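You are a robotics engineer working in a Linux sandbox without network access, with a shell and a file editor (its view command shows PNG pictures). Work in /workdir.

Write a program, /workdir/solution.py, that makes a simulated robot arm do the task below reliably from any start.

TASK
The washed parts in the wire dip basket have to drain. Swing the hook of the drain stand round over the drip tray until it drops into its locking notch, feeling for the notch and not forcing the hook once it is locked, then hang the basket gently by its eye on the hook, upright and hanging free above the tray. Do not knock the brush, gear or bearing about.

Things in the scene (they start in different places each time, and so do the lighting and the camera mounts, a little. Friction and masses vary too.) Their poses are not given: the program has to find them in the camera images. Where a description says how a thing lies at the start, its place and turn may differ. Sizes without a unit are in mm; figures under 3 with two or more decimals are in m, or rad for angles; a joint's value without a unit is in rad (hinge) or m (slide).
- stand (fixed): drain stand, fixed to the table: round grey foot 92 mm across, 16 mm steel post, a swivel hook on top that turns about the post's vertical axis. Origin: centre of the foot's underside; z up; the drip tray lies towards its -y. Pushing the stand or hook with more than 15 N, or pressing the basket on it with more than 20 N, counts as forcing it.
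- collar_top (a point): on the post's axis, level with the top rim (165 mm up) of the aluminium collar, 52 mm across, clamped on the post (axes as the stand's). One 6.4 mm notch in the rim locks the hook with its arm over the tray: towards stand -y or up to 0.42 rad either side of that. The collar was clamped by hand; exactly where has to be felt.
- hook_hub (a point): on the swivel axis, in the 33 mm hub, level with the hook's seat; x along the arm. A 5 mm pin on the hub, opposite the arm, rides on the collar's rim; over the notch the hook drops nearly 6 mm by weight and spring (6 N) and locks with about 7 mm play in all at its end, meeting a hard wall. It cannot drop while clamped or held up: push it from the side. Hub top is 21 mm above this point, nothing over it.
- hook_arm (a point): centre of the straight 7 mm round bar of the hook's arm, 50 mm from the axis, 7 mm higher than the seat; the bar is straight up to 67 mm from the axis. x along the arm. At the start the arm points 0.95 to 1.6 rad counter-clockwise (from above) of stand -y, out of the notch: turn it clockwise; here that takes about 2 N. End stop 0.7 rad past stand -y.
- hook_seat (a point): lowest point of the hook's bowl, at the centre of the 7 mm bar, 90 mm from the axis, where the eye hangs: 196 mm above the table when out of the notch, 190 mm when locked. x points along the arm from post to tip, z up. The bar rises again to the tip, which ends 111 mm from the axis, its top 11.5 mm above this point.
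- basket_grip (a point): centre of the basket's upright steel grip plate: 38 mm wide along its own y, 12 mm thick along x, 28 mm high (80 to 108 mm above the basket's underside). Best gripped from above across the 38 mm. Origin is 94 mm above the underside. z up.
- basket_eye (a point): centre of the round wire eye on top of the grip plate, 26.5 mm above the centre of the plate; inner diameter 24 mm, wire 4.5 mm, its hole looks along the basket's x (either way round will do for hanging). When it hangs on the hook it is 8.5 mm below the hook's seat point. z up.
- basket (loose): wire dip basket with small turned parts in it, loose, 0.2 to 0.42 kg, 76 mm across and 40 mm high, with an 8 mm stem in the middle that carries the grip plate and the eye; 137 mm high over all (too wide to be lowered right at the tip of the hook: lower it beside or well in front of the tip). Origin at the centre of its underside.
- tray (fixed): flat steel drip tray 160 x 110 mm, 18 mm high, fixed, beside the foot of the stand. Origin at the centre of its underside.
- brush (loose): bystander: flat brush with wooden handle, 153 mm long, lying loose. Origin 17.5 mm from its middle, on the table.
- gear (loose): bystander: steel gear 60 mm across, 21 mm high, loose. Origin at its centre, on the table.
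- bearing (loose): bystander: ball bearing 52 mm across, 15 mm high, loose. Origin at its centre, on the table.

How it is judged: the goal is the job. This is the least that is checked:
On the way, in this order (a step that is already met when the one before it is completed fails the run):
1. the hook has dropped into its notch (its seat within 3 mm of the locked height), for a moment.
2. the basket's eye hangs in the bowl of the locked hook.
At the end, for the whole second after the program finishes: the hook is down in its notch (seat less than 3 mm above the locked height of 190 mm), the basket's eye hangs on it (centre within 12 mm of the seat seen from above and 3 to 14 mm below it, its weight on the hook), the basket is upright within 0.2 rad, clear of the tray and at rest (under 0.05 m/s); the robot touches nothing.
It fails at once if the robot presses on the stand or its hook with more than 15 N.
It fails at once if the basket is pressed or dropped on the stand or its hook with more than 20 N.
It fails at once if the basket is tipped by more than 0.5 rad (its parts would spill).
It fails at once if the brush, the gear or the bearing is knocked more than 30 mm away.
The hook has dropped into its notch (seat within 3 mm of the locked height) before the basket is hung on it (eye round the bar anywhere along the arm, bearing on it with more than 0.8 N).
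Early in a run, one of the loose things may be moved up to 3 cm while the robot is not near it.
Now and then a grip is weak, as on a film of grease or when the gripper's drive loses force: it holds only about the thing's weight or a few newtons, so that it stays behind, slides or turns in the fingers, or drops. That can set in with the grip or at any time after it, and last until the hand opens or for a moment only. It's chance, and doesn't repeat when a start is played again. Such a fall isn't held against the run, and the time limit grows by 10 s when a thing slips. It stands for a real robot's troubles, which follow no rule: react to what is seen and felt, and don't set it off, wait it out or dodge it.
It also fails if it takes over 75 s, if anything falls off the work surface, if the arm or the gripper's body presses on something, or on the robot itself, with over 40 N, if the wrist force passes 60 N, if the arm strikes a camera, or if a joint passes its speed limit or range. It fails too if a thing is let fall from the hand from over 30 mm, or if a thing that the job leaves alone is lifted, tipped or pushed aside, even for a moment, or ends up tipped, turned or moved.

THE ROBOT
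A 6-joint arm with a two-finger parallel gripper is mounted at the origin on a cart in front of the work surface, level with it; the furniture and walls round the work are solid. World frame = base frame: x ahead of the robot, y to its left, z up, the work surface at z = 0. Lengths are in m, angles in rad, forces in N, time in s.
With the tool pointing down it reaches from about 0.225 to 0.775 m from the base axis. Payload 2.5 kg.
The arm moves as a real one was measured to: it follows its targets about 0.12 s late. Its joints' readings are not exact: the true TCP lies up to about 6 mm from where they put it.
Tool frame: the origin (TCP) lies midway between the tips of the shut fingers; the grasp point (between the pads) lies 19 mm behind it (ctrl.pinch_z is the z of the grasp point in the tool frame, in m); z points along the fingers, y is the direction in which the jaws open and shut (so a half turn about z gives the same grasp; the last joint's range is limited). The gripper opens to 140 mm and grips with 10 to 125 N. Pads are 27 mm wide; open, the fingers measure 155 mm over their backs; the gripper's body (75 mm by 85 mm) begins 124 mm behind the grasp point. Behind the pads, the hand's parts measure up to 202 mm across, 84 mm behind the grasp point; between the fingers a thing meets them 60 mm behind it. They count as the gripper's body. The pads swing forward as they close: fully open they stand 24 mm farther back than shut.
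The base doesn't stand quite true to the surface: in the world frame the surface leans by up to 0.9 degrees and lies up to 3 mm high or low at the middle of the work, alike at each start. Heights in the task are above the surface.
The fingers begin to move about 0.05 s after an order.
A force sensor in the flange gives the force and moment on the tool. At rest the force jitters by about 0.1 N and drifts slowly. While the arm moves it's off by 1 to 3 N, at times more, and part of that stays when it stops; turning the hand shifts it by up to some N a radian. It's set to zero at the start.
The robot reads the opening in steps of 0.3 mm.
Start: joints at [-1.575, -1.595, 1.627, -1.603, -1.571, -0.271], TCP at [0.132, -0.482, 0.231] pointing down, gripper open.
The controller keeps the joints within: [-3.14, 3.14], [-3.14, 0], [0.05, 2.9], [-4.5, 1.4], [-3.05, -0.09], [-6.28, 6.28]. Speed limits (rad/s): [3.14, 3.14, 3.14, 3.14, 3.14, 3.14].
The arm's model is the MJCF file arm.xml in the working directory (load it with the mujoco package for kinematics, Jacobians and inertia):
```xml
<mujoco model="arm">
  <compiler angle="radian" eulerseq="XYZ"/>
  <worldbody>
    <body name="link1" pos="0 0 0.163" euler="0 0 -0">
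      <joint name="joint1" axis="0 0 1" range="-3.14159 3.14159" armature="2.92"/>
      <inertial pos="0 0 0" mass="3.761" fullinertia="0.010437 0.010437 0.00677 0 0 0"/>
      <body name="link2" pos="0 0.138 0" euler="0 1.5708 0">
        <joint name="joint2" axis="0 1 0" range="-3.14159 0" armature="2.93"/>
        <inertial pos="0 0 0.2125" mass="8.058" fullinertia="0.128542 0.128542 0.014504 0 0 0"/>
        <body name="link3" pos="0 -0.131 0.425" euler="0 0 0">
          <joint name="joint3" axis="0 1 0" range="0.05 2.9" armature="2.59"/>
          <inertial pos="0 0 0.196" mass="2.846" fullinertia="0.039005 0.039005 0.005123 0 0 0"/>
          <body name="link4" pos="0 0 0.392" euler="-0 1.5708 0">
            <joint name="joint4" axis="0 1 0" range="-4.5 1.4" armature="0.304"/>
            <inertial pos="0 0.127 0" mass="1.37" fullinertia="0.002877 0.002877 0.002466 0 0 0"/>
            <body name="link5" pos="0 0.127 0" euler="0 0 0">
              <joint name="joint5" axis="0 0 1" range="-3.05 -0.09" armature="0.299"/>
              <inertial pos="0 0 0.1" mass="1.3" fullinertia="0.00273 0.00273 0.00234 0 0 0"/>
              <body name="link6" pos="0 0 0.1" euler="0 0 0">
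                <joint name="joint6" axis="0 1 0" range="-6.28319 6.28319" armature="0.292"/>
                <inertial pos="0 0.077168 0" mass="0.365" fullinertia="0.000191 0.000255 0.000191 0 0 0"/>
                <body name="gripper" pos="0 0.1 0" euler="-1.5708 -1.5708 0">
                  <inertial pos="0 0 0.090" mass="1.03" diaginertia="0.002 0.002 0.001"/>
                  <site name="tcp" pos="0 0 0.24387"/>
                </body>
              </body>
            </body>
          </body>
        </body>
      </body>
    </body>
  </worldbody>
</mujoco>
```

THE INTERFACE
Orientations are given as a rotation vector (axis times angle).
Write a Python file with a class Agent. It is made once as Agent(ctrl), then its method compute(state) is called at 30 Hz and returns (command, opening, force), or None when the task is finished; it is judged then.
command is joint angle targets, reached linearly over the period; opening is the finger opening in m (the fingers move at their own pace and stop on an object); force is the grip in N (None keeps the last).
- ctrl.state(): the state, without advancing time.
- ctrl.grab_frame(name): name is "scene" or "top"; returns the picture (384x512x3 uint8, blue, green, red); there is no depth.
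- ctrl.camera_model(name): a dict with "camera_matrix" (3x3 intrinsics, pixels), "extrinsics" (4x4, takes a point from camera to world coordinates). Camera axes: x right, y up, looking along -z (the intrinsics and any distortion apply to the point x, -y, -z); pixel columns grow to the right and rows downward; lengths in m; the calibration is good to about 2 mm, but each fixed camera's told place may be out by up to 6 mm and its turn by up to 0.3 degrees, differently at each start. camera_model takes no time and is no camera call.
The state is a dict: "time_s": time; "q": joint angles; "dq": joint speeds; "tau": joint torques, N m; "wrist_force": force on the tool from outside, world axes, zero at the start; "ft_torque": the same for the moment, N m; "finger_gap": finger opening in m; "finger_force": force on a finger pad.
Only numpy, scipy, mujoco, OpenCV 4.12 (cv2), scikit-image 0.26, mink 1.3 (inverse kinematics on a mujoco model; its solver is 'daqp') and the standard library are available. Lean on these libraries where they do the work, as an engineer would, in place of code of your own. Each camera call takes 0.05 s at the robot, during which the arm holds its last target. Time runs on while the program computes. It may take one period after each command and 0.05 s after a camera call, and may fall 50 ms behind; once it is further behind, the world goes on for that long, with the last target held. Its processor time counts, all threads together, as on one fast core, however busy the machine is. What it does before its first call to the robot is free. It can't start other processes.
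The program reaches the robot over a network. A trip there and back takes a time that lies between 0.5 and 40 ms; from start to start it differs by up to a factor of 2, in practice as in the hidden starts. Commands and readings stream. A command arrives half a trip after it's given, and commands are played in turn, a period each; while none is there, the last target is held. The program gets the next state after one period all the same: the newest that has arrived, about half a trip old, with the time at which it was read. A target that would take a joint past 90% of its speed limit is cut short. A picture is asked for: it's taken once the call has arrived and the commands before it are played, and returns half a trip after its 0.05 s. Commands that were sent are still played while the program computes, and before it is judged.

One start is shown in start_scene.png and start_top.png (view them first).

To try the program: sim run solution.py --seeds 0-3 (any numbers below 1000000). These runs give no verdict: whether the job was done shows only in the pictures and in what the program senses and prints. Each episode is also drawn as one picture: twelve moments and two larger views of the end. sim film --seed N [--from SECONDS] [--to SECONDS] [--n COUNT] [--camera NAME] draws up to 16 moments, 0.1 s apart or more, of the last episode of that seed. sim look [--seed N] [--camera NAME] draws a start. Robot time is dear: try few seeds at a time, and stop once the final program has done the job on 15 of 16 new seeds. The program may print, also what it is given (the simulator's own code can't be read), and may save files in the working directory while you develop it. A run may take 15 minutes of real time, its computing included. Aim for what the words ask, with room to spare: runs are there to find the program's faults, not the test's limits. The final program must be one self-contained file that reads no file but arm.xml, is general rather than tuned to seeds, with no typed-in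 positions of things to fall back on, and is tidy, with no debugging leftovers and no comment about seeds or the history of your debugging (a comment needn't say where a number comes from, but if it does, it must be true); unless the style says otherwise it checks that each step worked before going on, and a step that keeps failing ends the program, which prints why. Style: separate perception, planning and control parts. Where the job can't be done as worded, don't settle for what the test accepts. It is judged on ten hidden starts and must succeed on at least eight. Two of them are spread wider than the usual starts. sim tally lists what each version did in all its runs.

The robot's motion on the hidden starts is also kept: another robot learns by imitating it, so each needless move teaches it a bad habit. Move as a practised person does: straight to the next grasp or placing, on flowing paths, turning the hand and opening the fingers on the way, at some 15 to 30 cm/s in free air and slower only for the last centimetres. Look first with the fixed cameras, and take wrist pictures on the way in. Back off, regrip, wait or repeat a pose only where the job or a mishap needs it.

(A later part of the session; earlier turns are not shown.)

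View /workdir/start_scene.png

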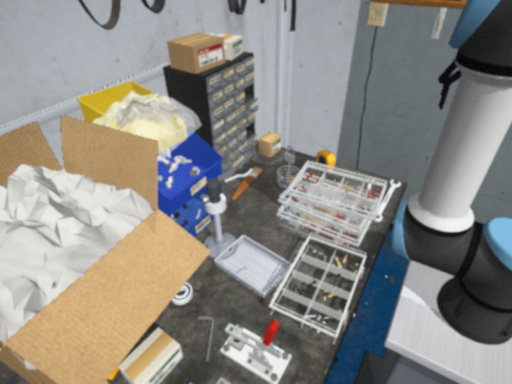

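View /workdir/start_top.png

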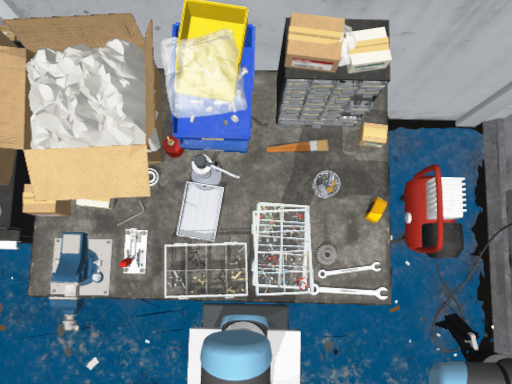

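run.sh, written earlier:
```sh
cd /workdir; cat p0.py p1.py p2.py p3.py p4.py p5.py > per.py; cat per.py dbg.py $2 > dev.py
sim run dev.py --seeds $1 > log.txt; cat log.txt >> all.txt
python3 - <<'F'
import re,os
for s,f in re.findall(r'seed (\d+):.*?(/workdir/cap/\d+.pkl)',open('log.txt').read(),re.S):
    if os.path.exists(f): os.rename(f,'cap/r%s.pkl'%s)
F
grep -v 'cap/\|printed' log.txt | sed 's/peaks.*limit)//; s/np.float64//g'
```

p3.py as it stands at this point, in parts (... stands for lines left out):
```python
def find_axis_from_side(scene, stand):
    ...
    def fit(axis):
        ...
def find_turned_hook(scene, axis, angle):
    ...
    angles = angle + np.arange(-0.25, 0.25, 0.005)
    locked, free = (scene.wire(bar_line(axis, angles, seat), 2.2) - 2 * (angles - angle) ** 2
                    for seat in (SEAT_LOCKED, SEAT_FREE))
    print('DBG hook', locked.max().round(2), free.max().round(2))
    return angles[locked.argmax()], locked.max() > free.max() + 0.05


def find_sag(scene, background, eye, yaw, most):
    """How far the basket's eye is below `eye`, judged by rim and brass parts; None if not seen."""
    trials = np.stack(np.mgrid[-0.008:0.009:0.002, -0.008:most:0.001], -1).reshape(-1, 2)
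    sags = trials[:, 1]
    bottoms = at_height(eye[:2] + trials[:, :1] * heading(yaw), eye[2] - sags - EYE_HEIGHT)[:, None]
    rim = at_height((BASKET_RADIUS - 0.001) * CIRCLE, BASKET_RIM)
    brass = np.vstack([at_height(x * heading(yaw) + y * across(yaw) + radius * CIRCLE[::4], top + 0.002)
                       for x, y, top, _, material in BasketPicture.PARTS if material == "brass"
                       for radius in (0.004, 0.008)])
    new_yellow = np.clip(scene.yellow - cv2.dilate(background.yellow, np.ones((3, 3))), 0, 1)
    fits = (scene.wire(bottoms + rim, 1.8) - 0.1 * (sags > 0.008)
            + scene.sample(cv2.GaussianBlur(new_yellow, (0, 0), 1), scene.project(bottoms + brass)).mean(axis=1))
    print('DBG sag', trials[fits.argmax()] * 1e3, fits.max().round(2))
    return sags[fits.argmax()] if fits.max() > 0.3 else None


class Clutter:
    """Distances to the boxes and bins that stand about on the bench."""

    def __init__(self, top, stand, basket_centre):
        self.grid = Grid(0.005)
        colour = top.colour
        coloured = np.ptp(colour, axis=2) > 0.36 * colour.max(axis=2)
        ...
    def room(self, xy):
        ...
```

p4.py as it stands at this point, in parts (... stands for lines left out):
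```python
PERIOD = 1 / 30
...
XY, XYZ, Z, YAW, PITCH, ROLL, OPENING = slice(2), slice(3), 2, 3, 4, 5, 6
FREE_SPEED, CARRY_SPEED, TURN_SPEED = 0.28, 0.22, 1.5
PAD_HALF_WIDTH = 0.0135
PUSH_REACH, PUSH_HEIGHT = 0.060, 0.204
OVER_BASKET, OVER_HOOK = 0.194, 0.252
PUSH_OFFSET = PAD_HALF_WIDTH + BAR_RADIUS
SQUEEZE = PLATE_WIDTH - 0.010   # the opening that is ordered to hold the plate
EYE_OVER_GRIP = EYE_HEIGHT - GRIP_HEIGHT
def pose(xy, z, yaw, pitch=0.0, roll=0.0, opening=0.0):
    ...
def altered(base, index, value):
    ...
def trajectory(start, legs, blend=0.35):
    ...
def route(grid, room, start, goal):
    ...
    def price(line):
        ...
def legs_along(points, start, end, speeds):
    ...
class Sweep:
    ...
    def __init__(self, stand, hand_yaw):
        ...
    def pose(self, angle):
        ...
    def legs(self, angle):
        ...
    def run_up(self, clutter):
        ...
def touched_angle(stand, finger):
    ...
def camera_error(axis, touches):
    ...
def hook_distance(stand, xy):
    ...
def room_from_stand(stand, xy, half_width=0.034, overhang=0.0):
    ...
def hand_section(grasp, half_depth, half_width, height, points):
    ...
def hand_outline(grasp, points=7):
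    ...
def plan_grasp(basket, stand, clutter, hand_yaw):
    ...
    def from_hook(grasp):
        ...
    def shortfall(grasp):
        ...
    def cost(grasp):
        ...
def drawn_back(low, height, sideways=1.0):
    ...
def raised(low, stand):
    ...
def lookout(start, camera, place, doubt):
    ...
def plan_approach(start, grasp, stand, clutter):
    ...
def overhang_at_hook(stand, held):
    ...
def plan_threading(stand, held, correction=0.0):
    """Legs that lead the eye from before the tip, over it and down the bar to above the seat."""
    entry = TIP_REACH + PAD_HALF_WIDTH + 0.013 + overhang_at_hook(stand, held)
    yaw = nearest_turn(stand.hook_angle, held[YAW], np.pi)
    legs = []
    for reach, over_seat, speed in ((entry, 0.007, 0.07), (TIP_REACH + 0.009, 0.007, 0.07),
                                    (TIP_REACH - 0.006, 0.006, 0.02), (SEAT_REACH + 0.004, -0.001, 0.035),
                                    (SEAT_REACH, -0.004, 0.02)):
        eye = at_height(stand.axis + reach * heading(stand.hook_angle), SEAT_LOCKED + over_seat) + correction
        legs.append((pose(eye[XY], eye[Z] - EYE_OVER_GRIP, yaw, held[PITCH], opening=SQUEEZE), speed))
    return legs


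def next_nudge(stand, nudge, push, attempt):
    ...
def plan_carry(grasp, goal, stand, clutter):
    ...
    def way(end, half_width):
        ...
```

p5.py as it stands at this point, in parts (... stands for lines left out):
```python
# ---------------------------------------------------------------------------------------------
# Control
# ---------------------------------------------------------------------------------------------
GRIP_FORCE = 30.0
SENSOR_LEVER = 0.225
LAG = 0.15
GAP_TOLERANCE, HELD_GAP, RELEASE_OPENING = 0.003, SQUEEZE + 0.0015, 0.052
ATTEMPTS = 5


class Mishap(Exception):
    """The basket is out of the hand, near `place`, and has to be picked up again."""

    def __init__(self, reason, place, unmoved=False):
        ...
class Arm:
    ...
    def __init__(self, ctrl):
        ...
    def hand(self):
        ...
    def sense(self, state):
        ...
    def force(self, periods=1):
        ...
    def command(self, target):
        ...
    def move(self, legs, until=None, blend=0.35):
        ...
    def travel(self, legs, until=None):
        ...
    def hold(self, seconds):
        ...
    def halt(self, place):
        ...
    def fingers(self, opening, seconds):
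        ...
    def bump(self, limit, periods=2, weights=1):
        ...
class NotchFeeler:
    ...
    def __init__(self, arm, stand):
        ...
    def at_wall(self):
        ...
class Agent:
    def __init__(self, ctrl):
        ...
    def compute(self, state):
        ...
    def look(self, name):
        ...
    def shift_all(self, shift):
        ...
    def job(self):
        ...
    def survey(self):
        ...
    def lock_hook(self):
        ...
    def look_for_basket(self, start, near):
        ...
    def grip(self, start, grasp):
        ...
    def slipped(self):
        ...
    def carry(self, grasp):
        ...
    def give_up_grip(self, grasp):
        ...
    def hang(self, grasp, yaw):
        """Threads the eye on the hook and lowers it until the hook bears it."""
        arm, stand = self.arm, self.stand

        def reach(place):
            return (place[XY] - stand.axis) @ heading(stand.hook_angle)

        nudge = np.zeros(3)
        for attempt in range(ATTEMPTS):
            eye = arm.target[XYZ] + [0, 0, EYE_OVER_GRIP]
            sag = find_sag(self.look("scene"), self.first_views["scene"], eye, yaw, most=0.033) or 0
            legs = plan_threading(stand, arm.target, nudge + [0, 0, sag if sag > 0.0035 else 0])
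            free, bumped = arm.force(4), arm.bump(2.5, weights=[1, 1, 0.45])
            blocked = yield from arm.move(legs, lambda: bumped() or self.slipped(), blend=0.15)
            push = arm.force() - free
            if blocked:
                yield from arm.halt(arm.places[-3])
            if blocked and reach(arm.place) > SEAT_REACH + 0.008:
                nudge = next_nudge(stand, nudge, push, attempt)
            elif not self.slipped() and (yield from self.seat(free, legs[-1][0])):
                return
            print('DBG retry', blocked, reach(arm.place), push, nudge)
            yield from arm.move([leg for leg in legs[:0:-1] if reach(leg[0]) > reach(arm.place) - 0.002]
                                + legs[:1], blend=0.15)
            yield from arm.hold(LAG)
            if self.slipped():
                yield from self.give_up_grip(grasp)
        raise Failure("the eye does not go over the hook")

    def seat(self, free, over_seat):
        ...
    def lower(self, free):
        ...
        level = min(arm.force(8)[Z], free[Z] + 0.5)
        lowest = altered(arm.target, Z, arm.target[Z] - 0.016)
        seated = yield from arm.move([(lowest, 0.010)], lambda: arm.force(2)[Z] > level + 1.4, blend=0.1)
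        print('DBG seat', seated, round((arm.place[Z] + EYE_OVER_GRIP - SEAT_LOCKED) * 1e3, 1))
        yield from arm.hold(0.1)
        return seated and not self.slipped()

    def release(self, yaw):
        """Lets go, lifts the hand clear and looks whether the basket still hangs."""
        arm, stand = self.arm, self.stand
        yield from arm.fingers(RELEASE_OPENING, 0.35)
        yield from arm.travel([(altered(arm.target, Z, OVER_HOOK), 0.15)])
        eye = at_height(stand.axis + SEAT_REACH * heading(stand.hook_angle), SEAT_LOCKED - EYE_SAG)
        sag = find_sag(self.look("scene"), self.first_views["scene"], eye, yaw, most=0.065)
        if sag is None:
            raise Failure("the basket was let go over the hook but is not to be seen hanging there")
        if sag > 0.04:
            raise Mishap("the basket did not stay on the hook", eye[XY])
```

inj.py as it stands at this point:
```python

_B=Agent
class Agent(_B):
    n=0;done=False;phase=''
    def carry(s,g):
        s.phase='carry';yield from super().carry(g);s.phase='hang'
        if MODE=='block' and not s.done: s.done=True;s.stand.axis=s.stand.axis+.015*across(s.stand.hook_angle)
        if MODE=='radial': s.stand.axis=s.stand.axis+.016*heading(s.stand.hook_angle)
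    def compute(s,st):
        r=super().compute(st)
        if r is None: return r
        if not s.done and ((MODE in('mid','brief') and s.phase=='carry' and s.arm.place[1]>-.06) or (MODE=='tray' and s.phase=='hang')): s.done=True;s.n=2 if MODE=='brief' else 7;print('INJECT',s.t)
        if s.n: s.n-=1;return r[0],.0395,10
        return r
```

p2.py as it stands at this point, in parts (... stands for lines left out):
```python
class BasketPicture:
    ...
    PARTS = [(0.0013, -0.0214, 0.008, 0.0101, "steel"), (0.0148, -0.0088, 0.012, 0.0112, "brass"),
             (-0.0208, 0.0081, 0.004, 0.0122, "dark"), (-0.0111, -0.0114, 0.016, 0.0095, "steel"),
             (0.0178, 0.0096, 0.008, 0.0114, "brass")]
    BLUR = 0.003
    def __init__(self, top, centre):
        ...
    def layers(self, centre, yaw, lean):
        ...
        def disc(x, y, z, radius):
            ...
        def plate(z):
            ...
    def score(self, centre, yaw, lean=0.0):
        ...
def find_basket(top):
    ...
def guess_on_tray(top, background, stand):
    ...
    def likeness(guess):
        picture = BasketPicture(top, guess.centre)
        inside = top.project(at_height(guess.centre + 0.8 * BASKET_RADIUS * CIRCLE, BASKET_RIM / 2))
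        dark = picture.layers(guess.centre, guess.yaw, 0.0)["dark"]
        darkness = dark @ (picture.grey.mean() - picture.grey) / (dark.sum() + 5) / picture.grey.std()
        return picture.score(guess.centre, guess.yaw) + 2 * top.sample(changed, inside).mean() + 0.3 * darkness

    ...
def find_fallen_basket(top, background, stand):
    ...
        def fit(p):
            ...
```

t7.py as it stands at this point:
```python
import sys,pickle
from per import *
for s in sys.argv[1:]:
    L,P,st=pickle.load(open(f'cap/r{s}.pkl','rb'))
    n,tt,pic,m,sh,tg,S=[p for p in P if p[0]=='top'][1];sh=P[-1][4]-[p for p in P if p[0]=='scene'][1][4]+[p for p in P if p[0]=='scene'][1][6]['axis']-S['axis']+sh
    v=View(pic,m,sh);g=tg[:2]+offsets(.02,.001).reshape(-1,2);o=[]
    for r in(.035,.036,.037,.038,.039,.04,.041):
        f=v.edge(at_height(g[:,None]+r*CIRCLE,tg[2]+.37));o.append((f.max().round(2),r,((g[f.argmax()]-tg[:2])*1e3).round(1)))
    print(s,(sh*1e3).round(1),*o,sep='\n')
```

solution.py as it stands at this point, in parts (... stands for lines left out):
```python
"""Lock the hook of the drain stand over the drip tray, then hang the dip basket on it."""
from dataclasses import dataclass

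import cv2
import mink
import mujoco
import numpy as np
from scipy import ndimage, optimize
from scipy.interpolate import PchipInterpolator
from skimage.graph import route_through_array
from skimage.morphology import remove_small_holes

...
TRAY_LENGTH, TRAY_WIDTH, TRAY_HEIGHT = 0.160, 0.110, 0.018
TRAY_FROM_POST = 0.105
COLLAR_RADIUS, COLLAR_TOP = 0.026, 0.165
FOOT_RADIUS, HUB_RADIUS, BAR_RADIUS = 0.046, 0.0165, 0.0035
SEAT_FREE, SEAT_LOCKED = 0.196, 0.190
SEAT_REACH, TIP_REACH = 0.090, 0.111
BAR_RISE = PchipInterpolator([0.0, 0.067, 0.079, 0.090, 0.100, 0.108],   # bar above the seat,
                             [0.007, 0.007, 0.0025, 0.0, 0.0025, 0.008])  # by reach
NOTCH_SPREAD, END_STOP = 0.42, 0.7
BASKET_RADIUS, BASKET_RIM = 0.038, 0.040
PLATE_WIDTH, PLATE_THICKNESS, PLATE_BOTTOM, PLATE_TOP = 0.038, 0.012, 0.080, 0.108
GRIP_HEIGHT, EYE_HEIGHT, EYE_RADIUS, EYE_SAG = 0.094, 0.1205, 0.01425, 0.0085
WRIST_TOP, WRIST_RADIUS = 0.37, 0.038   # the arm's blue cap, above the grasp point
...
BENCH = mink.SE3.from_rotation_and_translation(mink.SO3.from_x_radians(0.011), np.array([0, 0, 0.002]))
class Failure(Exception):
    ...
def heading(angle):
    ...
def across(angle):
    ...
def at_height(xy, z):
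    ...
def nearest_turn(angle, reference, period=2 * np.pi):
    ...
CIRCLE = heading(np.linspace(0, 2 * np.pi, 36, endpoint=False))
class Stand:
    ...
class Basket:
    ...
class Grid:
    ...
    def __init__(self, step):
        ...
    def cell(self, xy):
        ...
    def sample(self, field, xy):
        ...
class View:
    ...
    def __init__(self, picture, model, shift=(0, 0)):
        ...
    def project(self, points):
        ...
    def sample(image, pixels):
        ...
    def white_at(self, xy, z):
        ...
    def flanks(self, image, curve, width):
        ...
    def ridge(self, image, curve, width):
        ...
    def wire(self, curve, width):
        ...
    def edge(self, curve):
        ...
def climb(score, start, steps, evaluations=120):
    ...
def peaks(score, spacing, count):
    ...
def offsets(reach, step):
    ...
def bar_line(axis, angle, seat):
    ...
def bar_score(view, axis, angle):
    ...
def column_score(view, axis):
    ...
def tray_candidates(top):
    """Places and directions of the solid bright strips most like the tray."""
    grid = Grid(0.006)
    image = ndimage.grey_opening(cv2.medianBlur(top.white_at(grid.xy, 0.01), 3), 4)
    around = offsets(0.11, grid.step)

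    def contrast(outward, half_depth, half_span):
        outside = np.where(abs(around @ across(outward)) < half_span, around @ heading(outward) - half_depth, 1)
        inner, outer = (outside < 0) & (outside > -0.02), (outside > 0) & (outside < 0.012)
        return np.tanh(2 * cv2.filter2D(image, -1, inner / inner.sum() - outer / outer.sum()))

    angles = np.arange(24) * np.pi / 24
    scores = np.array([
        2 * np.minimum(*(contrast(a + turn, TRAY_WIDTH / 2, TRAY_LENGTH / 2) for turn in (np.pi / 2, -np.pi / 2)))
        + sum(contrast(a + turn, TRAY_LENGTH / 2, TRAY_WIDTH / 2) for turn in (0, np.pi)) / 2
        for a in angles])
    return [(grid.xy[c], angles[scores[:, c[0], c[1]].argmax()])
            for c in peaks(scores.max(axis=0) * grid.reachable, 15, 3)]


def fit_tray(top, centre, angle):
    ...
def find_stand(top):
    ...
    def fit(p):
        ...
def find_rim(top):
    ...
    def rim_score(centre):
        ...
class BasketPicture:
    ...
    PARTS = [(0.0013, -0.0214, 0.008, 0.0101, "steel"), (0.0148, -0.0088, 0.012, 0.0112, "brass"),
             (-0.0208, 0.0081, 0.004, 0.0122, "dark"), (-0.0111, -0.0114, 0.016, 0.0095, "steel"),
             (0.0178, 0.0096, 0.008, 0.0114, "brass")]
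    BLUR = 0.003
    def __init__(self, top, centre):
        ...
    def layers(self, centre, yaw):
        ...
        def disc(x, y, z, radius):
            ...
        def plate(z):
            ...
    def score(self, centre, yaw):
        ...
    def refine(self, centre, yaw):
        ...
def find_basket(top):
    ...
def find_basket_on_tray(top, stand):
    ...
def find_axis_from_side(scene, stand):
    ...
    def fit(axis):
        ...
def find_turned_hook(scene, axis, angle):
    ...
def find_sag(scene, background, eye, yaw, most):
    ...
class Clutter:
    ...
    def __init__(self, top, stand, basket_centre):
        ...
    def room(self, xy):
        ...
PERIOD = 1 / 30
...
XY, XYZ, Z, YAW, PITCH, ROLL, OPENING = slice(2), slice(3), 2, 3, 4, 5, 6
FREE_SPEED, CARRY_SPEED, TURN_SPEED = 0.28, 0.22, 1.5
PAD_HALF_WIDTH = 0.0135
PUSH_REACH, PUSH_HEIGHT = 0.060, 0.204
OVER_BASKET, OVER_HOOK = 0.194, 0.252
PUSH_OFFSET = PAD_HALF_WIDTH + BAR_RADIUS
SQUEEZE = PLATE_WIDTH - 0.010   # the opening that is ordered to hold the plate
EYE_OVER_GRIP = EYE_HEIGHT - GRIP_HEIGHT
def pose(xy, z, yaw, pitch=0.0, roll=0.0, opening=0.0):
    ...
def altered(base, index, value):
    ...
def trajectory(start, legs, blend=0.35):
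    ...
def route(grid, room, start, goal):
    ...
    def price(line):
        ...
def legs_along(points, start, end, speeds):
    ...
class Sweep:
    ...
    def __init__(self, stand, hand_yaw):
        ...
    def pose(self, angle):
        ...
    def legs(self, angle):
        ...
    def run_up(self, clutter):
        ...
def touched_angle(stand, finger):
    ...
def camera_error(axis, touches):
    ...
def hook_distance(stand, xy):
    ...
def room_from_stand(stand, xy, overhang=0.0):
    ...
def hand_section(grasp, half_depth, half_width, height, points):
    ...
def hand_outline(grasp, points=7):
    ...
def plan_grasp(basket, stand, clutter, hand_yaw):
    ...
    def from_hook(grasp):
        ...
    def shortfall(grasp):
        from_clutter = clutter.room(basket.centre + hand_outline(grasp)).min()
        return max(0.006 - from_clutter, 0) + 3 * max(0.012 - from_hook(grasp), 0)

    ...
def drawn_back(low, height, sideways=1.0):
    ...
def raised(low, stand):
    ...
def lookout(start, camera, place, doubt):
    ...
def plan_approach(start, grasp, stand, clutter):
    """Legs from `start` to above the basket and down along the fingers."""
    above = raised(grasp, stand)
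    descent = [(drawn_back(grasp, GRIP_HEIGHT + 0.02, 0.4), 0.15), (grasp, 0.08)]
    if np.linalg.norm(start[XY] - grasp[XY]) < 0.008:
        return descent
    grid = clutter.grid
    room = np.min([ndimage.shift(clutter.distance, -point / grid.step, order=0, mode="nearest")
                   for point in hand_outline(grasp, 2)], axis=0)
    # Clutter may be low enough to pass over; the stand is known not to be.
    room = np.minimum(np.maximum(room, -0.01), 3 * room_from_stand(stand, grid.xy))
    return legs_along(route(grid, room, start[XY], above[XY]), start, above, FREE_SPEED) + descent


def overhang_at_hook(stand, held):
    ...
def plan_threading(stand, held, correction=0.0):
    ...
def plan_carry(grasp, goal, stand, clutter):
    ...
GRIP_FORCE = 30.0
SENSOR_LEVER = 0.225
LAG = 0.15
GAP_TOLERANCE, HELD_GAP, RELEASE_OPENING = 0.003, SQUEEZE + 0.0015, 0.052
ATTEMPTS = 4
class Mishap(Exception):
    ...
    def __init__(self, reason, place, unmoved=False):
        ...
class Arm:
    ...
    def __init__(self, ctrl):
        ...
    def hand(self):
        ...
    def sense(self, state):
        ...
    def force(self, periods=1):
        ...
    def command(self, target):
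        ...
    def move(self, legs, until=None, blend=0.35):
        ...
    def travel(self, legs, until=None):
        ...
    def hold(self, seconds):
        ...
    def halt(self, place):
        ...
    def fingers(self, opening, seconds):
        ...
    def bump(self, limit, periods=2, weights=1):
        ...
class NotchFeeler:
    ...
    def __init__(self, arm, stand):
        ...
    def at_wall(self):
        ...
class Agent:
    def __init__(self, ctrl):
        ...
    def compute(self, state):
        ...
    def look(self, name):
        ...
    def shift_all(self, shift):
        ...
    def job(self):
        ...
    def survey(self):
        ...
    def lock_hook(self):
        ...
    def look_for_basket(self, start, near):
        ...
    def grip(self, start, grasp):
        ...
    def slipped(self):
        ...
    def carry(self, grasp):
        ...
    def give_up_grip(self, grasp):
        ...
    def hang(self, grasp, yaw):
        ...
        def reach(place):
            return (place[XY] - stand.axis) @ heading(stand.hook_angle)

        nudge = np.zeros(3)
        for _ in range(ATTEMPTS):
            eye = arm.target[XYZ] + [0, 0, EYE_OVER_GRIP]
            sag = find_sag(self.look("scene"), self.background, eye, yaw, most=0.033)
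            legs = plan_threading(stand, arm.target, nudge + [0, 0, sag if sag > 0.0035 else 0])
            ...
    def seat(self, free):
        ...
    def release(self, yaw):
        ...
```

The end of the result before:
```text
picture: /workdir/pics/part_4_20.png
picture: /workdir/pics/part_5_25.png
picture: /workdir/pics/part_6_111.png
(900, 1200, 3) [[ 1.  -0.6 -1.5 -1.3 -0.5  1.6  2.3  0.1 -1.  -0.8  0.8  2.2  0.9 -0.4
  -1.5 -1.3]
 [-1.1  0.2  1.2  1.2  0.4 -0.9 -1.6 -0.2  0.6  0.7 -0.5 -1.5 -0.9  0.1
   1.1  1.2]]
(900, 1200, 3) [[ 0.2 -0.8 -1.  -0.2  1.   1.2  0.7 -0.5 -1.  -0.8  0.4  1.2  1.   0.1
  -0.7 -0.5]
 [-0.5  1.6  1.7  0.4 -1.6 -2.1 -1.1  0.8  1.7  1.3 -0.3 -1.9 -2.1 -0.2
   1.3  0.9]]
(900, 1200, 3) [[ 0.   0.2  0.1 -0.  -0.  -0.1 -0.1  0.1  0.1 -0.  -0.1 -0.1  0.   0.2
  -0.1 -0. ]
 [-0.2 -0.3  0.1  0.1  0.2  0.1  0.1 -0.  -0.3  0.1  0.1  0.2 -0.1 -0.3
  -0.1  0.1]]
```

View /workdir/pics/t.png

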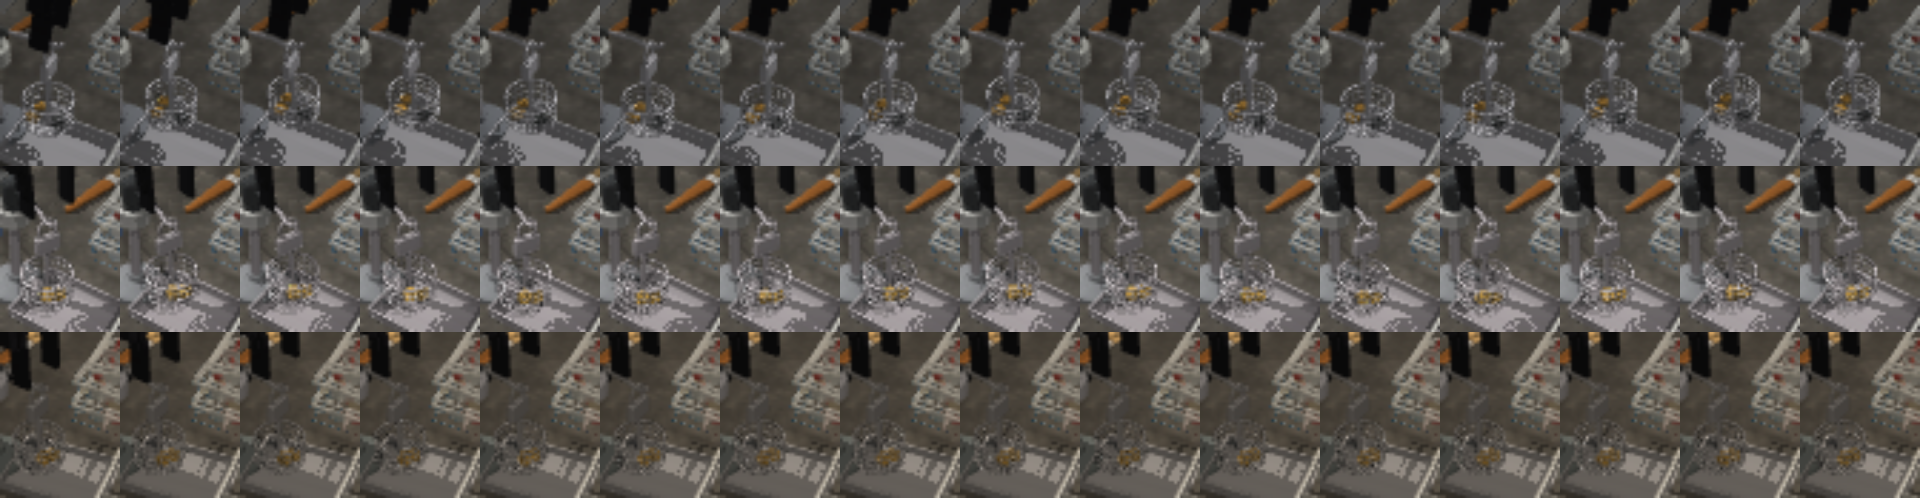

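```bash
cd /workdir; python3 - <<'E'
def rep(s,a,b):
    assert a in s,a
    return s.replace(a,b)
s=open('p3.py').read()
s=rep(s,'def find_sag','''def new_yellow(view, background):
    return np.clip(view.yellow - cv2.dilate(background.yellow, np.ones((3, 3))), 0, 1)


def find_sag''')
a=s.index('    new_yellow = np');b=s.index("    print('DBG sag")
s=s[:a]+'''    yellow = cv2.GaussianBlur(new_yellow(scene, background), (0, 0), 1)
    fits = (scene.wire(bottoms + rim, 1.8) - 0.1 * (sags > 0.008)
            + scene.sample(yellow, scene.project(bottoms + brass)).mean(axis=1))
'''+s[b:]
s=rep(s,'class Clutter','''def measure_swing(scenes, background, eye):
    """Amplitude with which the brass parts swing under `eye`, from pictures over most of a swing."""
    around = offsets(0.045, 0.0015)
    pixels = scenes[0].project(at_height(eye[:2] + around, eye[2] - EYE_HEIGHT + 0.01))
    inside = np.linalg.norm(around, axis=-1) < 0.045
    weights = [inside * scene.sample(new_yellow(scene, background), pixels) ** 2 for scene in scenes]
    centres = [np.tensordot(weight, around) / (weight.sum() + 1) for weight in weights]
    print('DBG swing', (np.sqrt(2 * np.var(centres, axis=0).sum()) * 1e3).round(1), weights[0].sum().round())
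    return np.sqrt(2 * np.var(centres, axis=0).sum())


class Clutter''')
open('p3.py','w').write(s)
s=open('p4.py').read()
s=rep(s,'0.006, 0.02)','0.006, 0.017)')
open('p4.py','w').write(s)
s=open('p5.py').read()
s=rep(s,'''            free, bumped =''','''            if attempt:
                legs[1:] = [(end, 0.01) for end, _ in legs[1:]]
            free, bumped =''')
s=rep(s,'for attempt in range(ATTEMPTS)','for attempt in range(THREADING_ATTEMPTS)')
s=rep(s,'ATTEMPTS = 5','SWING_PERIOD, STILL = 0.6, 0.0025   # of the hanging basket; the amplitude that counts as at rest\nATTEMPTS, THREADING_ATTEMPTS = 5, 4')
a=s.index('    def release')
s=s[:a]+'''    def release(self, yaw):
        """Lets go without leaving the basket swinging, lifts the hand and looks that it hangs."""
        arm, stand, background = self.arm, self.stand, self.first_views["scene"]
        eye = at_height(stand.axis + SEAT_REACH * heading(stand.hook_angle), SEAT_LOCKED - EYE_SAG)
        for attempt in range(ATTEMPTS):
            if attempt:
                yield from self.steady()
            yield from arm.fingers(RELEASE_OPENING, 1.2)
            swing = measure_swing([self.look("scene") for _ in range(6)], background, eye)
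            if swing < STILL:
                break
        yield from arm.travel([(altered(arm.target, Z, OVER_HOOK), 0.15)])
        sag = find_sag(self.look("scene"), background, eye, yaw, most=0.065)
        if sag is None:
            raise Failure("the basket was let go over the hook but is not to be seen hanging there")
        if sag > 0.04:
            raise Mishap("the basket did not stay on the hook", eye[XY])
        if swing >= STILL:
            raise Failure("the basket hangs on the hook but keeps swinging")

    def steady(self):
        """Catches the swinging basket, lets it swing to the bottom and catches it again there."""
        arm, pinch = self.arm, PLATE_WIDTH - 0.002
        yield from arm.fingers(pinch, 0.5)
        yield from arm.hold(LAG)
        yield arm.command(altered(arm.target, OPENING, PLATE_WIDTH + 0.003))
        yield from arm.hold(SWING_PERIOD / 4 - PERIOD)
        yield arm.command(altered(arm.target, OPENING, pinch))
        yield from arm.hold(2 * LAG)
'''
open('p5.py','w').write(s)
E
sed -i "s/^    def compute(s,st):/        if MODE=='pitch': yield from s.arm.move([(altered(s.arm.target,PITCH,.11),.1)]);yield from s.arm.hold(.3)\n&/" inj.py; (echo "MODE='pitch'"; cat inj.py) > i.py; F='DBG [sS]tand\|gaps\|DBG hook\|shift\|DBG rim\|drawn\|DBG basket\|DBG lock'; bash run.sh 4,24 i.py | grep -v "$F";  bash run.sh 25,5,14 | grep -v "$F"
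```

```text
seed 4: ran (23.78 s, 0.37 s of it while the program computed)
  : {'wrist_N': 5.5, 'joint_speed': 0.39}
    DBG grasp [ 0.631 -0.231  0.094 -2.972  0.     0.     0.064] 0.0371
    DBG sag [-4.  2.] 0.87
    DBG seat True -7.3
    DBG swing 6.5 99.0
    DBG swing 0.5 85.0
    DBG sag [0. 3.] 0.96
    The hook is locked and the basket hangs on it.
seed 24: ran (25.84 s, 0.42 s of it while the program computed)
  : {'wrist_N': 5.85, 'joint_speed': 0.61}
    DBG grasp [ 0.604 -0.174  0.094 -0.409  0.     0.     0.064] 0.0371
    DBG sag [ 8. -4.] 0.73
    DBG seat True -11.2
    DBG swing 9.3 71.0
    DBG swing 3.2 85.0
    DBG swing 2.4 80.0
    DBG sag [0. 2.] 1.14
    The hook is locked and the basket hangs on it.
2 run
seed 25: ran (25.39 s, 0.48 s of it while the program computed)
  : {'wrist_N': 6.11, 'joint_speed': 0.38}
    DBG grasp [ 0.697 -0.148  0.094 -1.876  0.08   0.2    0.054] 0.040279999999999996
    DBG sag [ 4. -8.] 0.38
    DBG seat True -11.8
    DBG swing 4.8 120.0
    DBG swing 0.2 133.0
    DBG sag [0. 2.] 0.99
    The hook is locked and the basket hangs on it.
seed 5: ran (23.73 s, 0.42 s of it while the program computed)
  : {'wrist_N': 5.35, 'joint_speed': 0.32}
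    DBG grasp [ 0.506 -0.238  0.094 -1.534  0.     0.     0.064] 0.0371
    DBG sag [2. 4.] 0.77
    DBG seat True -10.0
    DBG swing 1.7 217.0
    DBG sag [0. 7.] 0.83
    The hook is locked and the basket hangs on it.
seed 14: ran (23.46 s, 0.44 s of it while the program computed)
  : {'wrist_N': 5.51, 'joint_speed': 0.61}
    DBG grasp [ 0.701 -0.084  0.094 -0.505 -0.08   0.08   0.064] 0.037895
    DBG sag [ 6. -5.] 0.7
    DBG seat True -11.9
    DBG swing 6.0 74.0
    DBG swing 1.5 73.0
    DBG sag [0. 4.] 0.73
    The hook is locked and the basket hangs on it.
3 run
```

```bash
cd /workdir; python3 - <<'E'
s=open('p0.py').read()
s=s.replace('basket on it."""','''basket on it.

Perception fits the known shapes to the two fixed cameras' pictures, planning turns the places found
into hand paths, and control follows them while feeling for contact. The cameras are too far out to
thread the eye by sight, so the two touches on the hook (first contact, notch wall) correct them.
"""''',1)
open('p0.py','w').write(s)
E
cat p0.py p1.py p2.py p3.py p4.py p5.py | grep -v DBG > solution.py; awk 'length>110{print FILENAME":"FNR": "length}' solution.py; wc -l solution.py; python3 - <<'E'
import re,ast
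s=open('/workdir/solution.py').read()
for w in sorted(set(re.findall(r'\b[A-Z][A-Z_]{2,}\b',s))|set(re.findall(r'def (\w+)',s))):
    if len(re.findall(r'\b'+w+r'\b',s))<2: print('unused',w)
E
sim run solution.py --seeds 200-207 | tee f1.txt | grep -v 'drawn\|printed' | sed 's/peaks.*limit)//'
```

```text
solution.py:198: 112
solution.py:204: 114
solution.py:353: 111
1055 solution.py
unused BORDER_REPLICATE
unused INTER_CUBIC
unused MORPH_CLOSE
unused MORPH_GRADIENT
unused MORPH_OPEN
unused compute
seed 200: ran (30.4 s, 0.34 s of it while the program computed)
  : {'wrist_N': 4.91, 'joint_speed': 0.44}
    The hook is locked and the basket hangs on it.
seed 201: ran (20.03 s, 0.42 s of it while the program computed)
  : {'wrist_N': 5.07, 'joint_speed': 0.32}
    The hook is locked and the basket hangs on it.
seed 202: ran (22.02 s, 0.4 s of it while the program computed)
  : {'wrist_N': 5.05, 'joint_speed': 0.31}
    The hook is locked and the basket hangs on it.
seed 203: ran (19.72 s, 0.35 s of it while the program computed)
  : {'wrist_N': 5.57, 'joint_speed': 0.42}
    The hook is locked and the basket hangs on it.
seed 204: ran (19.93 s, 0.38 s of it while the program computed)
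  : {'wrist_N': 18.07, 'joint_speed': 0.33}
    The hook is locked and the basket hangs on it.
seed 205: ran (20.95 s, 0.34 s of it while the program computed)
  : {'wrist_N': 5.47, 'joint_speed': 0.39}
    The hook is locked and the basket hangs on it.
seed 206: ran (19.97 s, 0.32 s of it while the program computed)
  : {'wrist_N': 4.52, 'joint_speed': 0.54}
    The hook is locked and the basket hangs on it.
seed 207: ran (21.18 s, 0.41 s of it while the program computed)
  : {'wrist_N': 4.18, 'joint_speed': 0.38}
    The hook is locked and the basket hangs on it.
8 run
```

```bash
cd /workdir; bash run.sh 200,204 | grep -v 'DBG stand\|DBG rim'; python3 a.py 200 204; python3 - <<'E'
import pickle,numpy as np
np.set_printoptions(suppress=True,linewidth=200,precision=3)
L=np.array(pickle.load(open('cap/r204.pkl','rb'))[0]);k=np.linalg.norm(L[:,11:14],axis=1).argmax();print(L[k-5:k+5])
E
```

View /workdir/pics/t.png

```text
seed 200: ran (30.42 s, 0.4 s of it while the program computed)
  : {'wrist_N': 5.42, 'joint_speed': 0.43}
    DBG Stand(axis=array([0.59112225, 0.14838256]), tray_angle=(3.0106929596902186), hook_angle=(4.200340563856389)) [ 9.7 -2.9]
    DBG hook 0.42 0.35
    DBG lock True [-0.44 -0.42  2.08]
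    DBG gaps [(-1.7), (-0.9)]
    DBG shift [2.9 0.4]
    DBG basket [ 0.6648 -0.1288  1.6552] 1.32 [0.1 0.7]
    DBG grasp [ 0.665 -0.129  0.094 -1.486  0.     0.     0.064] 0.0371
    DBG sag [-2.  8.] 0.48
    DBG retry True 0.11030602754894532 [-3.05784459  1.64745694 -2.05562206] [-0.00018244 -0.00030002 -0.00398456]
    DBG sag [4. 1.] 0.6
    DBG seat True -11.9
    DBG swing 3.0 160.0
    DBG swing 2.1 168.0
    DBG sag [2. 5.] 0.71
    The hook is locked and the basket hangs on it.
seed 204: ran (20.03 s, 0.48 s of it while the program computed)
  : {'wrist_N': 18.3, 'joint_speed': 0.33}
    DBG Stand(axis=array([0.58740037, 0.16598587]), tray_angle=(3.0106929596902186), hook_angle=(4.260886143330063)) [-9.1  5.5]
    DBG hook 1.01 0.95
    DBG lock True [0.39 0.38 2.05]
    DBG gaps [(-0.7), (0.6)]
    DBG shift [-4.7  1.4]
    DBG basket [ 0.6956 -0.225   5.4315] 1.48 [ 1.2 -0.6]
    DBG grasp [ 0.695 -0.225  0.094 -0.852 -0.08   0.     0.064] 0.0371
    DBG sag [-2. -3.] 1.1
    DBG seat True -12.7
    DBG swing 1.0 150.0
    DBG sag [-2.  2.] 1.17
    The hook is locked and the basket hangs on it.
seed 200 drawn, picture: /workdir/pics/film_110_200.png
seed 204 drawn, picture: /workdir/pics/film_110_204.png
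2 run
[[  9.183   0.695  -0.224   0.103  -0.852  -0.08    0.      0.064   0.694  -0.223   0.121  -0.399   0.354  -0.54    0.366  -0.557   0.064   0.   ]
 [  9.217   0.695  -0.224   0.101  -0.852  -0.08    0.      0.064   0.694  -0.223   0.117  -0.433   0.317  -0.114   0.325  -0.343   0.064   0.   ]
 [  9.25    0.695  -0.224   0.099  -0.852  -0.08    0.      0.064   0.694  -0.224   0.113  -0.339   0.294   0.138   0.57   -0.539   0.064   0.   ]
 [  9.283   0.695  -0.225   0.097  -0.852  -0.08    0.      0.064   0.694  -0.224   0.11   -0.45    0.393   0.563   0.054   0.047   0.064   0.   ]
 [  9.317   0.695  -0.225   0.096  -0.852  -0.08    0.      0.064   0.694  -0.224   0.107  -8.008   1.443   5.335 -11.174   0.536   0.064   0.   ]
 [  9.35    0.695  -0.225   0.095  -0.852  -0.08    0.      0.064   0.694  -0.224   0.104 -15.656   2.353  11.118 -22.744   0.367   0.064   0.   ]
 [  9.383   0.695  -0.225   0.094  -0.852  -0.08    0.      0.064   0.694  -0.225   0.102 -13.129   0.745   2.704 -16.879  -0.094   0.064   0.   ]
 [  9.417   0.695  -0.225   0.094  -0.852  -0.08    0.      0.064   0.694  -0.225   0.1    -6.029  -0.217  -2.634  -6.55   -1.199   0.064   0.   ]
 [  9.45    0.695  -0.225   0.094  -0.852  -0.08    0.      0.064   0.694  -0.225   0.098  -1.93    0.426  -0.746  -1.88   -0.82    0.064   0.   ]
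 [  9.483   0.695  -0.225   0.094  -0.852  -0.08    0.      0.064   0.695  -0.225   0.097  -0.202   0.373   0.002   0.443  -0.805   0.064   0.   ]]
```

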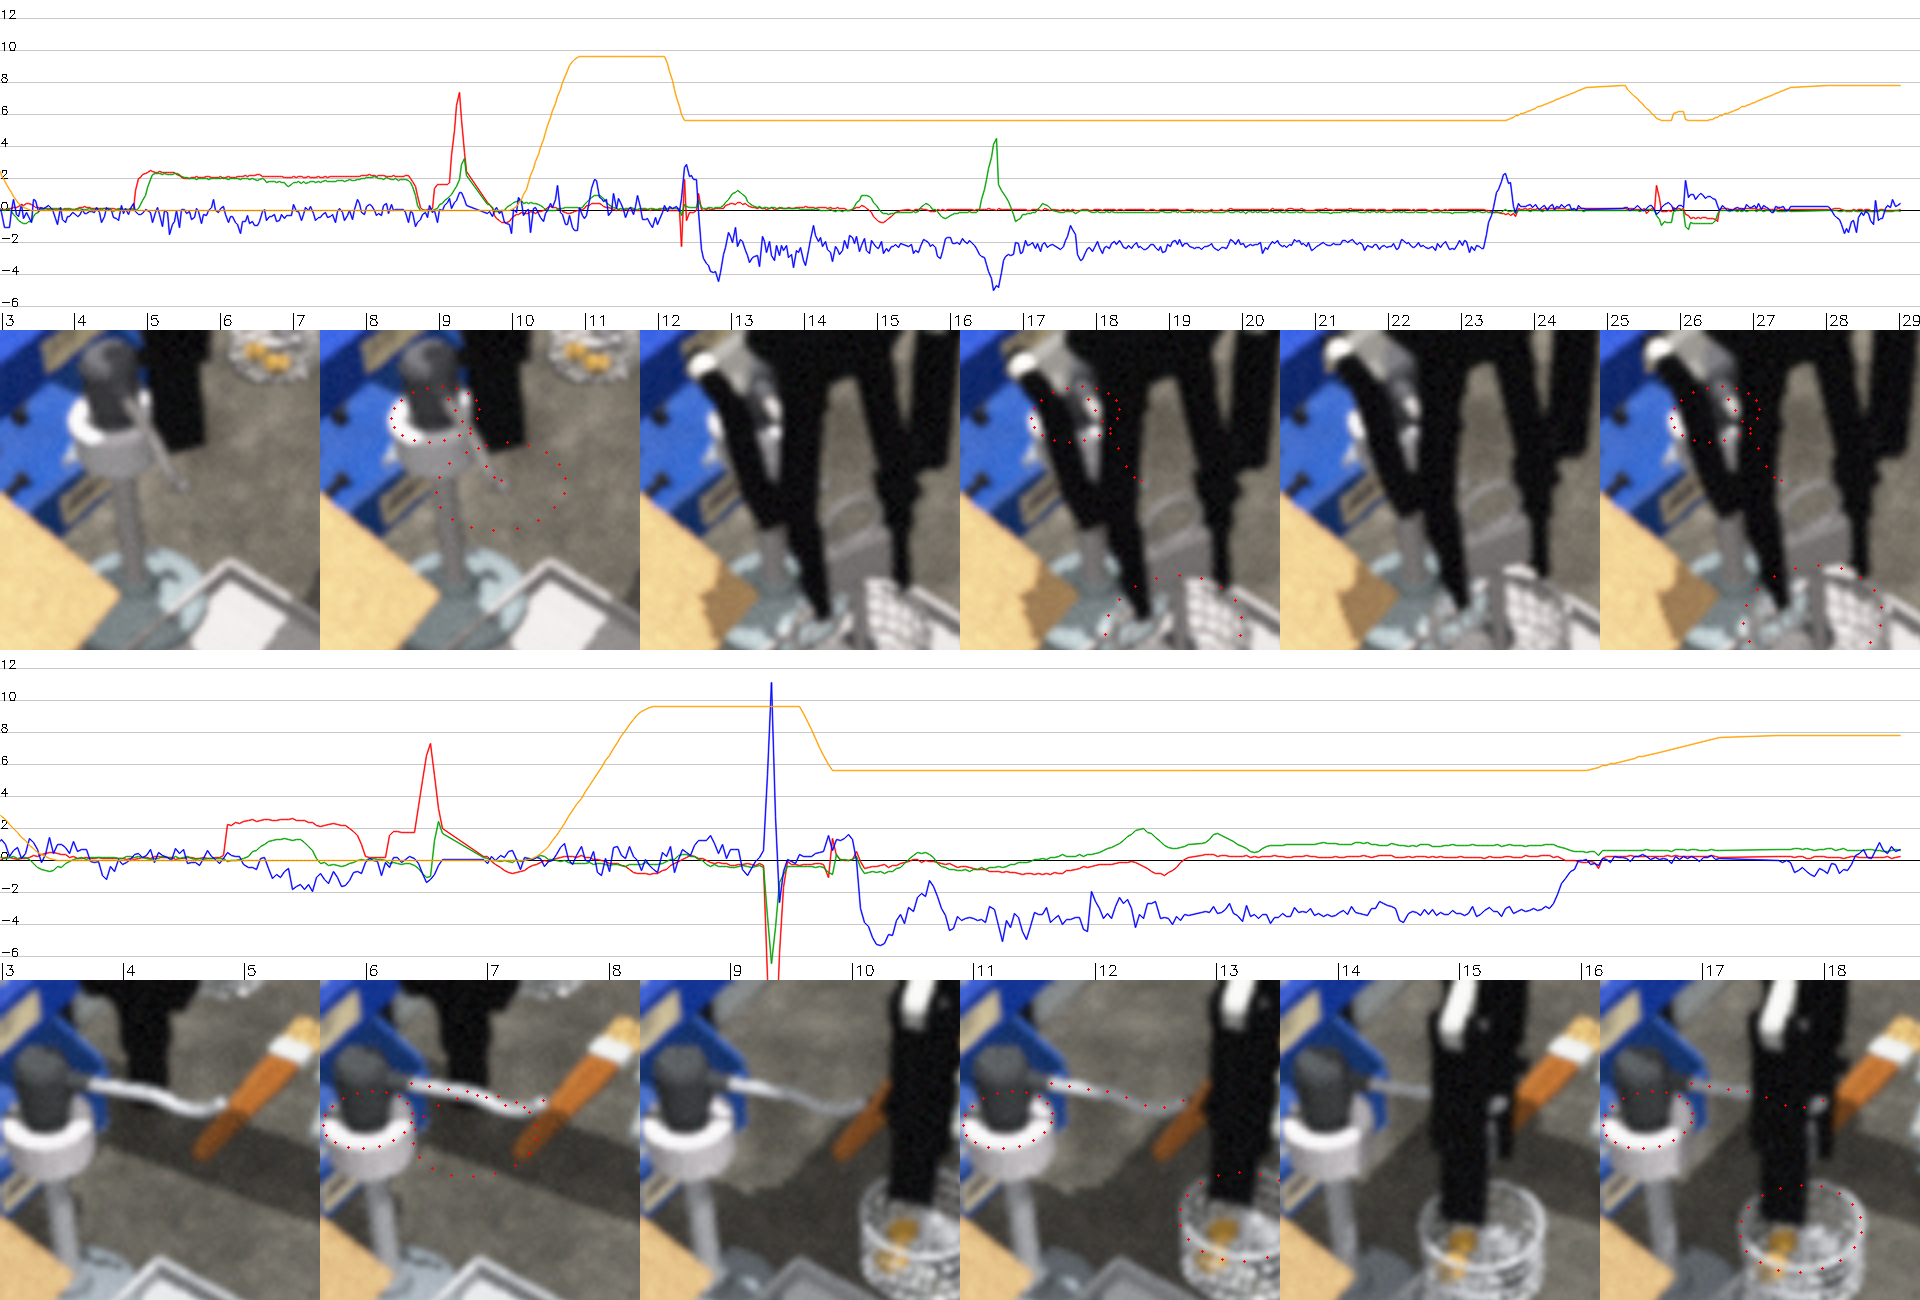

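```bash
cd /workdir; python3 - <<'E'
def rep(s,a,b):
    assert a in s,a
    return s.replace(a,b)
s=open('p4.py').read()
s=rep(s,'return max(0.006 - from_clutter, 0) + 3 * max(0.012 - from_hook(grasp), 0)','''return (max(0.009 - from_clutter, 0) + 0.15 * max(0.018 - from_clutter, 0)
                + 3 * max(0.012 - from_hook(grasp), 0))''')
open('p4.py','w').write(s)
s=open('p3.py').read()
s=rep(s,'''    fits = (scene.wire(bottoms + rim, 1.8) - 0.1 * (sags > 0.008)
''','''    unlikely = 0.12 * (sags > 0.004) + 0.05 * (trials[:, 0] / 0.008) ** 2
    fits = (scene.wire(bottoms + rim, 1.8) - unlikely
''')
open('p3.py','w').write(s)
s=open('p5.py').read()
s=rep(s,'sag if sag > 0.0035 else 0','sag - 0.002 if sag > 0.0045 else 0')
open('p5.py','w').write(s)
s=open('p1.py').read()
s=rep(s,'''        outside = np.where(abs(around @ across(outward)) < half_span, around @ heading(outward) - half_depth, 1)
''','''        on_side = abs(around @ across(outward)) < half_span
        outside = np.where(on_side, around @ heading(outward) - half_depth, 1)
''')
s=rep(s,'2 * np.minimum(*(contrast(a + turn, TRAY_WIDTH / 2, TRAY_LENGTH / 2) for turn in (np.pi / 2, -np.pi / 2)))','2 * np.minimum(*(contrast(a + k * np.pi / 2, TRAY_WIDTH / 2, TRAY_LENGTH / 2) for k in (1, -1)))')
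open('p1.py','w').write(s)
s=open('p2.py').read()
s=rep(s,'''        return picture.score(guess.centre, guess.yaw) + 2 * top.sample(changed, inside).mean() + 0.3 * darkness''','''        covered = top.sample(changed, inside).mean()
        return picture.score(guess.centre, guess.yaw) + 2 * covered + 0.3 * darkness''')
open('p2.py','w').write(s)
E
cat p0.py p1.py p2.py p3.py p4.py p5.py > per.py; grep -v DBG per.py > solution.py; python3 - <<'E'
import pickle
from solution import *
for s in [1,2,3,5,10,14,21,22,23,25,26,27,103,111,125,127,200,204]:
    L,P,st=pickle.load(open(f'cap/r{s}.pkl','rb'));L=np.array(L);b=find_basket(View(*[p for p in P if p[0]=='top'][1][2:5]))
    p=[p for p in P[2:] if p[0]=='scene'][1];tg=p[5];yaw=b.yaw+tg[3]-L[L[:,3].argmin(),4]
    print(s,[round(1e3*(find_sag(View(*p[2:5]),View(*P[1][2:4]),tg[:3]+[0,0,EYE_OVER_GRIP+d],yaw,.033) or 0)) for d in(0,.008,.012,.02)],end='; ')
E
python3 t11.py | cut -c1-140
```

```text
1 [-4, 4, 8, 16]; 2 [-7, 1, 4, 13]; 3 [-6, 2, 4, 14]; 5 [4, 12, 16, 24]; 10 [1, 9, 13, 21]; 14 [-5, 3, 7, 15]; 21 [4, 14, 18, 26]; 22 [-2, 4, 10, 18]; 23 [-8, -4, -7, 1]; 25 [-8, -4, 0, -6]; 26 [4, 14, 18, 26]; 27 [-4, 4, 8, 16]; 103 [-1, 7, 11, 19]; 111 [2, 10, 14, 22]; 125 [-4, 4, 8, 16]; 127 [-3, 4, 9, 17]; 200 [4, 4, 24, 32]; 204 [-3, 4, 9, 17]; 13 2 [('hook', 26), ('flap', 2), ('flap2', -5), ('flap2', -6)] [ 0.54 -0.31  0.09 -1.43 -0.08  0.    0.06] [0.599 0.174] -0.55
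106 1 [('hook', 26), ('stack', 4), ('hub', 26), ('stack', 48)] [ 0.66 -0.18  0.09 -0.09  0.    0.    0.06] [0.602 0.094] 0.29
118 0 [('hook', 26), ('flap', 2), ('flap2', -3), ('flap2', -5)] [ 0.59 -0.07  0.09 -0.86  0.    0.    0.06] [0.603 0.18 ] -0.42
125 2 [('binf', -8), ('cab', 0), ('hub', 26), ('hub', 43)] [ 0.72 -0.14  0.09 -2.43  0.48  0.2   0.05] [0.599 0.141] -0.12
125 3 [('binf', 1), ('cab', 7), ('hub', 26), ('flap', 22)] [ 0.71 -0.16  0.09 -2.43  0.4   0.16  0.05] [0.599 0.141] -0.41
127 0 [('binf', 4), ('binf', 3), ('hub', 26), ('hub', 45)] [ 0.62  0.01  0.09 -0.71 -0.32  0.16  0.05] [0.572 0.113] 0.25
127 2 [('binf', 1), ('binf', 1), ('hub', 26), ('hub', 45)] [ 0.62 -0.01  0.09 -0.71 -0.32  0.2   0.05] [0.572 0.113] 0.07
127 3 [('hub', 8), ('stack', 2), ('stack', 16), ('hub', 46)] [ 0.61  0.02  0.09 -0.71 -0.24  0.04  0.05] [0.572 0.113] 0.52
136 2 [('hook', 26), ('stack', 4), ('hub', 26), ('hub', 50)] [ 0.58 -0.14  0.09 -2.63  0.    0.    0.06] [0.572 0.099] -0.07
25 0 [('hook', 26), ('stack', 3), ('hub', 26), ('hub', 50)] [ 0.66 -0.14  0.09 -1.86  0.    0.    0.06] [0.573 0.093] 0.03
25 1 [('hook', 26), ('stack', 4), ('hub', 26), ('hub', 51)] [ 0.67 -0.1   0.09 -1.86  0.    0.12  0.05] [0.573 0.093] -0.2
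25 2 [('hook', 26), ('stack', 4), ('hub', 26), ('hub', 50)] [ 0.66 -0.15  0.09 -1.86  0.    0.    0.06] [0.573 0.093] -0.03
25 3 [('hook', 26), ('stack', 4), ('hub', 26), ('hub', 51)] [ 0.66 -0.11  0.09 -1.86  0.    0.04  0.06] [0.573 0.093] 0.02
256 62
```

```bash
cd /workdir; python3 - <<'E'
s=open('p4.py').read()
a='''    room = np.min([ndimage.shift(clutter.distance, -point / grid.step, order=0, mode="nearest")
                   for point in hand_outline(grasp, 2)], axis=0)
'''
assert a in s
s=s.replace(a,'''    outline = np.vstack([hand_outline(hand, 2) for hand in (grasp, altered(grasp, [PITCH, ROLL], 0))])
    room = np.min([ndimage.shift(clutter.distance, -cells, order=0, mode="nearest")
                   for cells in np.unique(np.round(outline / grid.step), axis=0)], axis=0)
''')
open('p4.py','w').write(s)
E
cat p0.py p1.py p2.py p3.py p4.py p5.py > per.py; grep -v DBG per.py > solution.py; python3 t11.py | cut -c1-140 | grep -v "^25\|flap', 2"; sim run solution.py --seeds 300-307 | tee f2.txt | grep -v 'drawn\|printed' | sed 's/peaks.*limit)//'
```

```text
106 1 [('hook', 26), ('stack', 4), ('hub', 26), ('stack', 48)] [ 0.66 -0.18  0.09 -0.09  0.    0.    0.06] [0.602 0.094] 0.29
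125 2 [('cab', 0), ('cab', 0), ('hub', 26), ('hub', 43)] [ 0.72 -0.14  0.09 -2.43  0.48  0.2   0.05] [0.599 0.141] -0.12
127 0 [('binf', 4), ('binf', 3), ('hub', 26), ('hub', 45)] [ 0.62  0.01  0.09 -0.71 -0.32  0.16  0.05] [0.572 0.113] 0.25
127 2 [('binf', 1), ('binf', 1), ('hub', 26), ('hub', 45)] [ 0.62 -0.01  0.09 -0.71 -0.32  0.2   0.05] [0.572 0.113] 0.07
127 3 [('hub', 8), ('stack', 2), ('stack', 16), ('hub', 46)] [ 0.61  0.02  0.09 -0.71 -0.24  0.04  0.05] [0.572 0.113] 0.52
136 2 [('hook', 26), ('stack', 4), ('hub', 26), ('hub', 50)] [ 0.58 -0.14  0.09 -2.63  0.    0.    0.06] [0.572 0.099] -0.07
seed 300: ran (21.06 s, 0.38 s of it while the program computed)
  : {'wrist_N': 5.42, 'joint_speed': 0.55}
    The hook is locked and the basket hangs on it.
seed 301: ran (22.44 s, 0.47 s of it while the program computed)
  : {'wrist_N': 4.81, 'joint_speed': 0.51}
    The hook is locked and the basket hangs on it.
seed 302: ran (19.49 s, 0.41 s of it while the program computed)
  : {'wrist_N': 4.47, 'joint_speed': 0.39}
    The hook is locked and the basket hangs on it.
seed 303: ran (21.32 s, 0.42 s of it while the program computed)
  : {'wrist_N': 4.76, 'joint_speed': 0.44}
    The hook is locked and the basket hangs on it.
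seed 304: ran (27.08 s, 0.29 s of it while the program computed)
  : {'wrist_N': 4.4, 'joint_speed': 0.32}
    The hook is locked and the basket hangs on it.
seed 305: ran (22.89 s, 0.49 s of it while the program computed)
  : {'wrist_N': 4.71, 'joint_speed': 0.34}
    The hook is locked and the basket hangs on it.
seed 306: ran (27.7 s, 0.45 s of it while the program computed)
  : {'wrist_N': 6.66, 'joint_speed': 0.31}
    The hook is locked and the basket hangs on it.
seed 307: ran (24.27 s, 0.34 s of it while the program computed)
  : {'wrist_N': 4.85, 'joint_speed': 0.39}
    Mishap: the basket slipped in the fingers.
    The hook is locked and the basket hangs on it.
8 run
```

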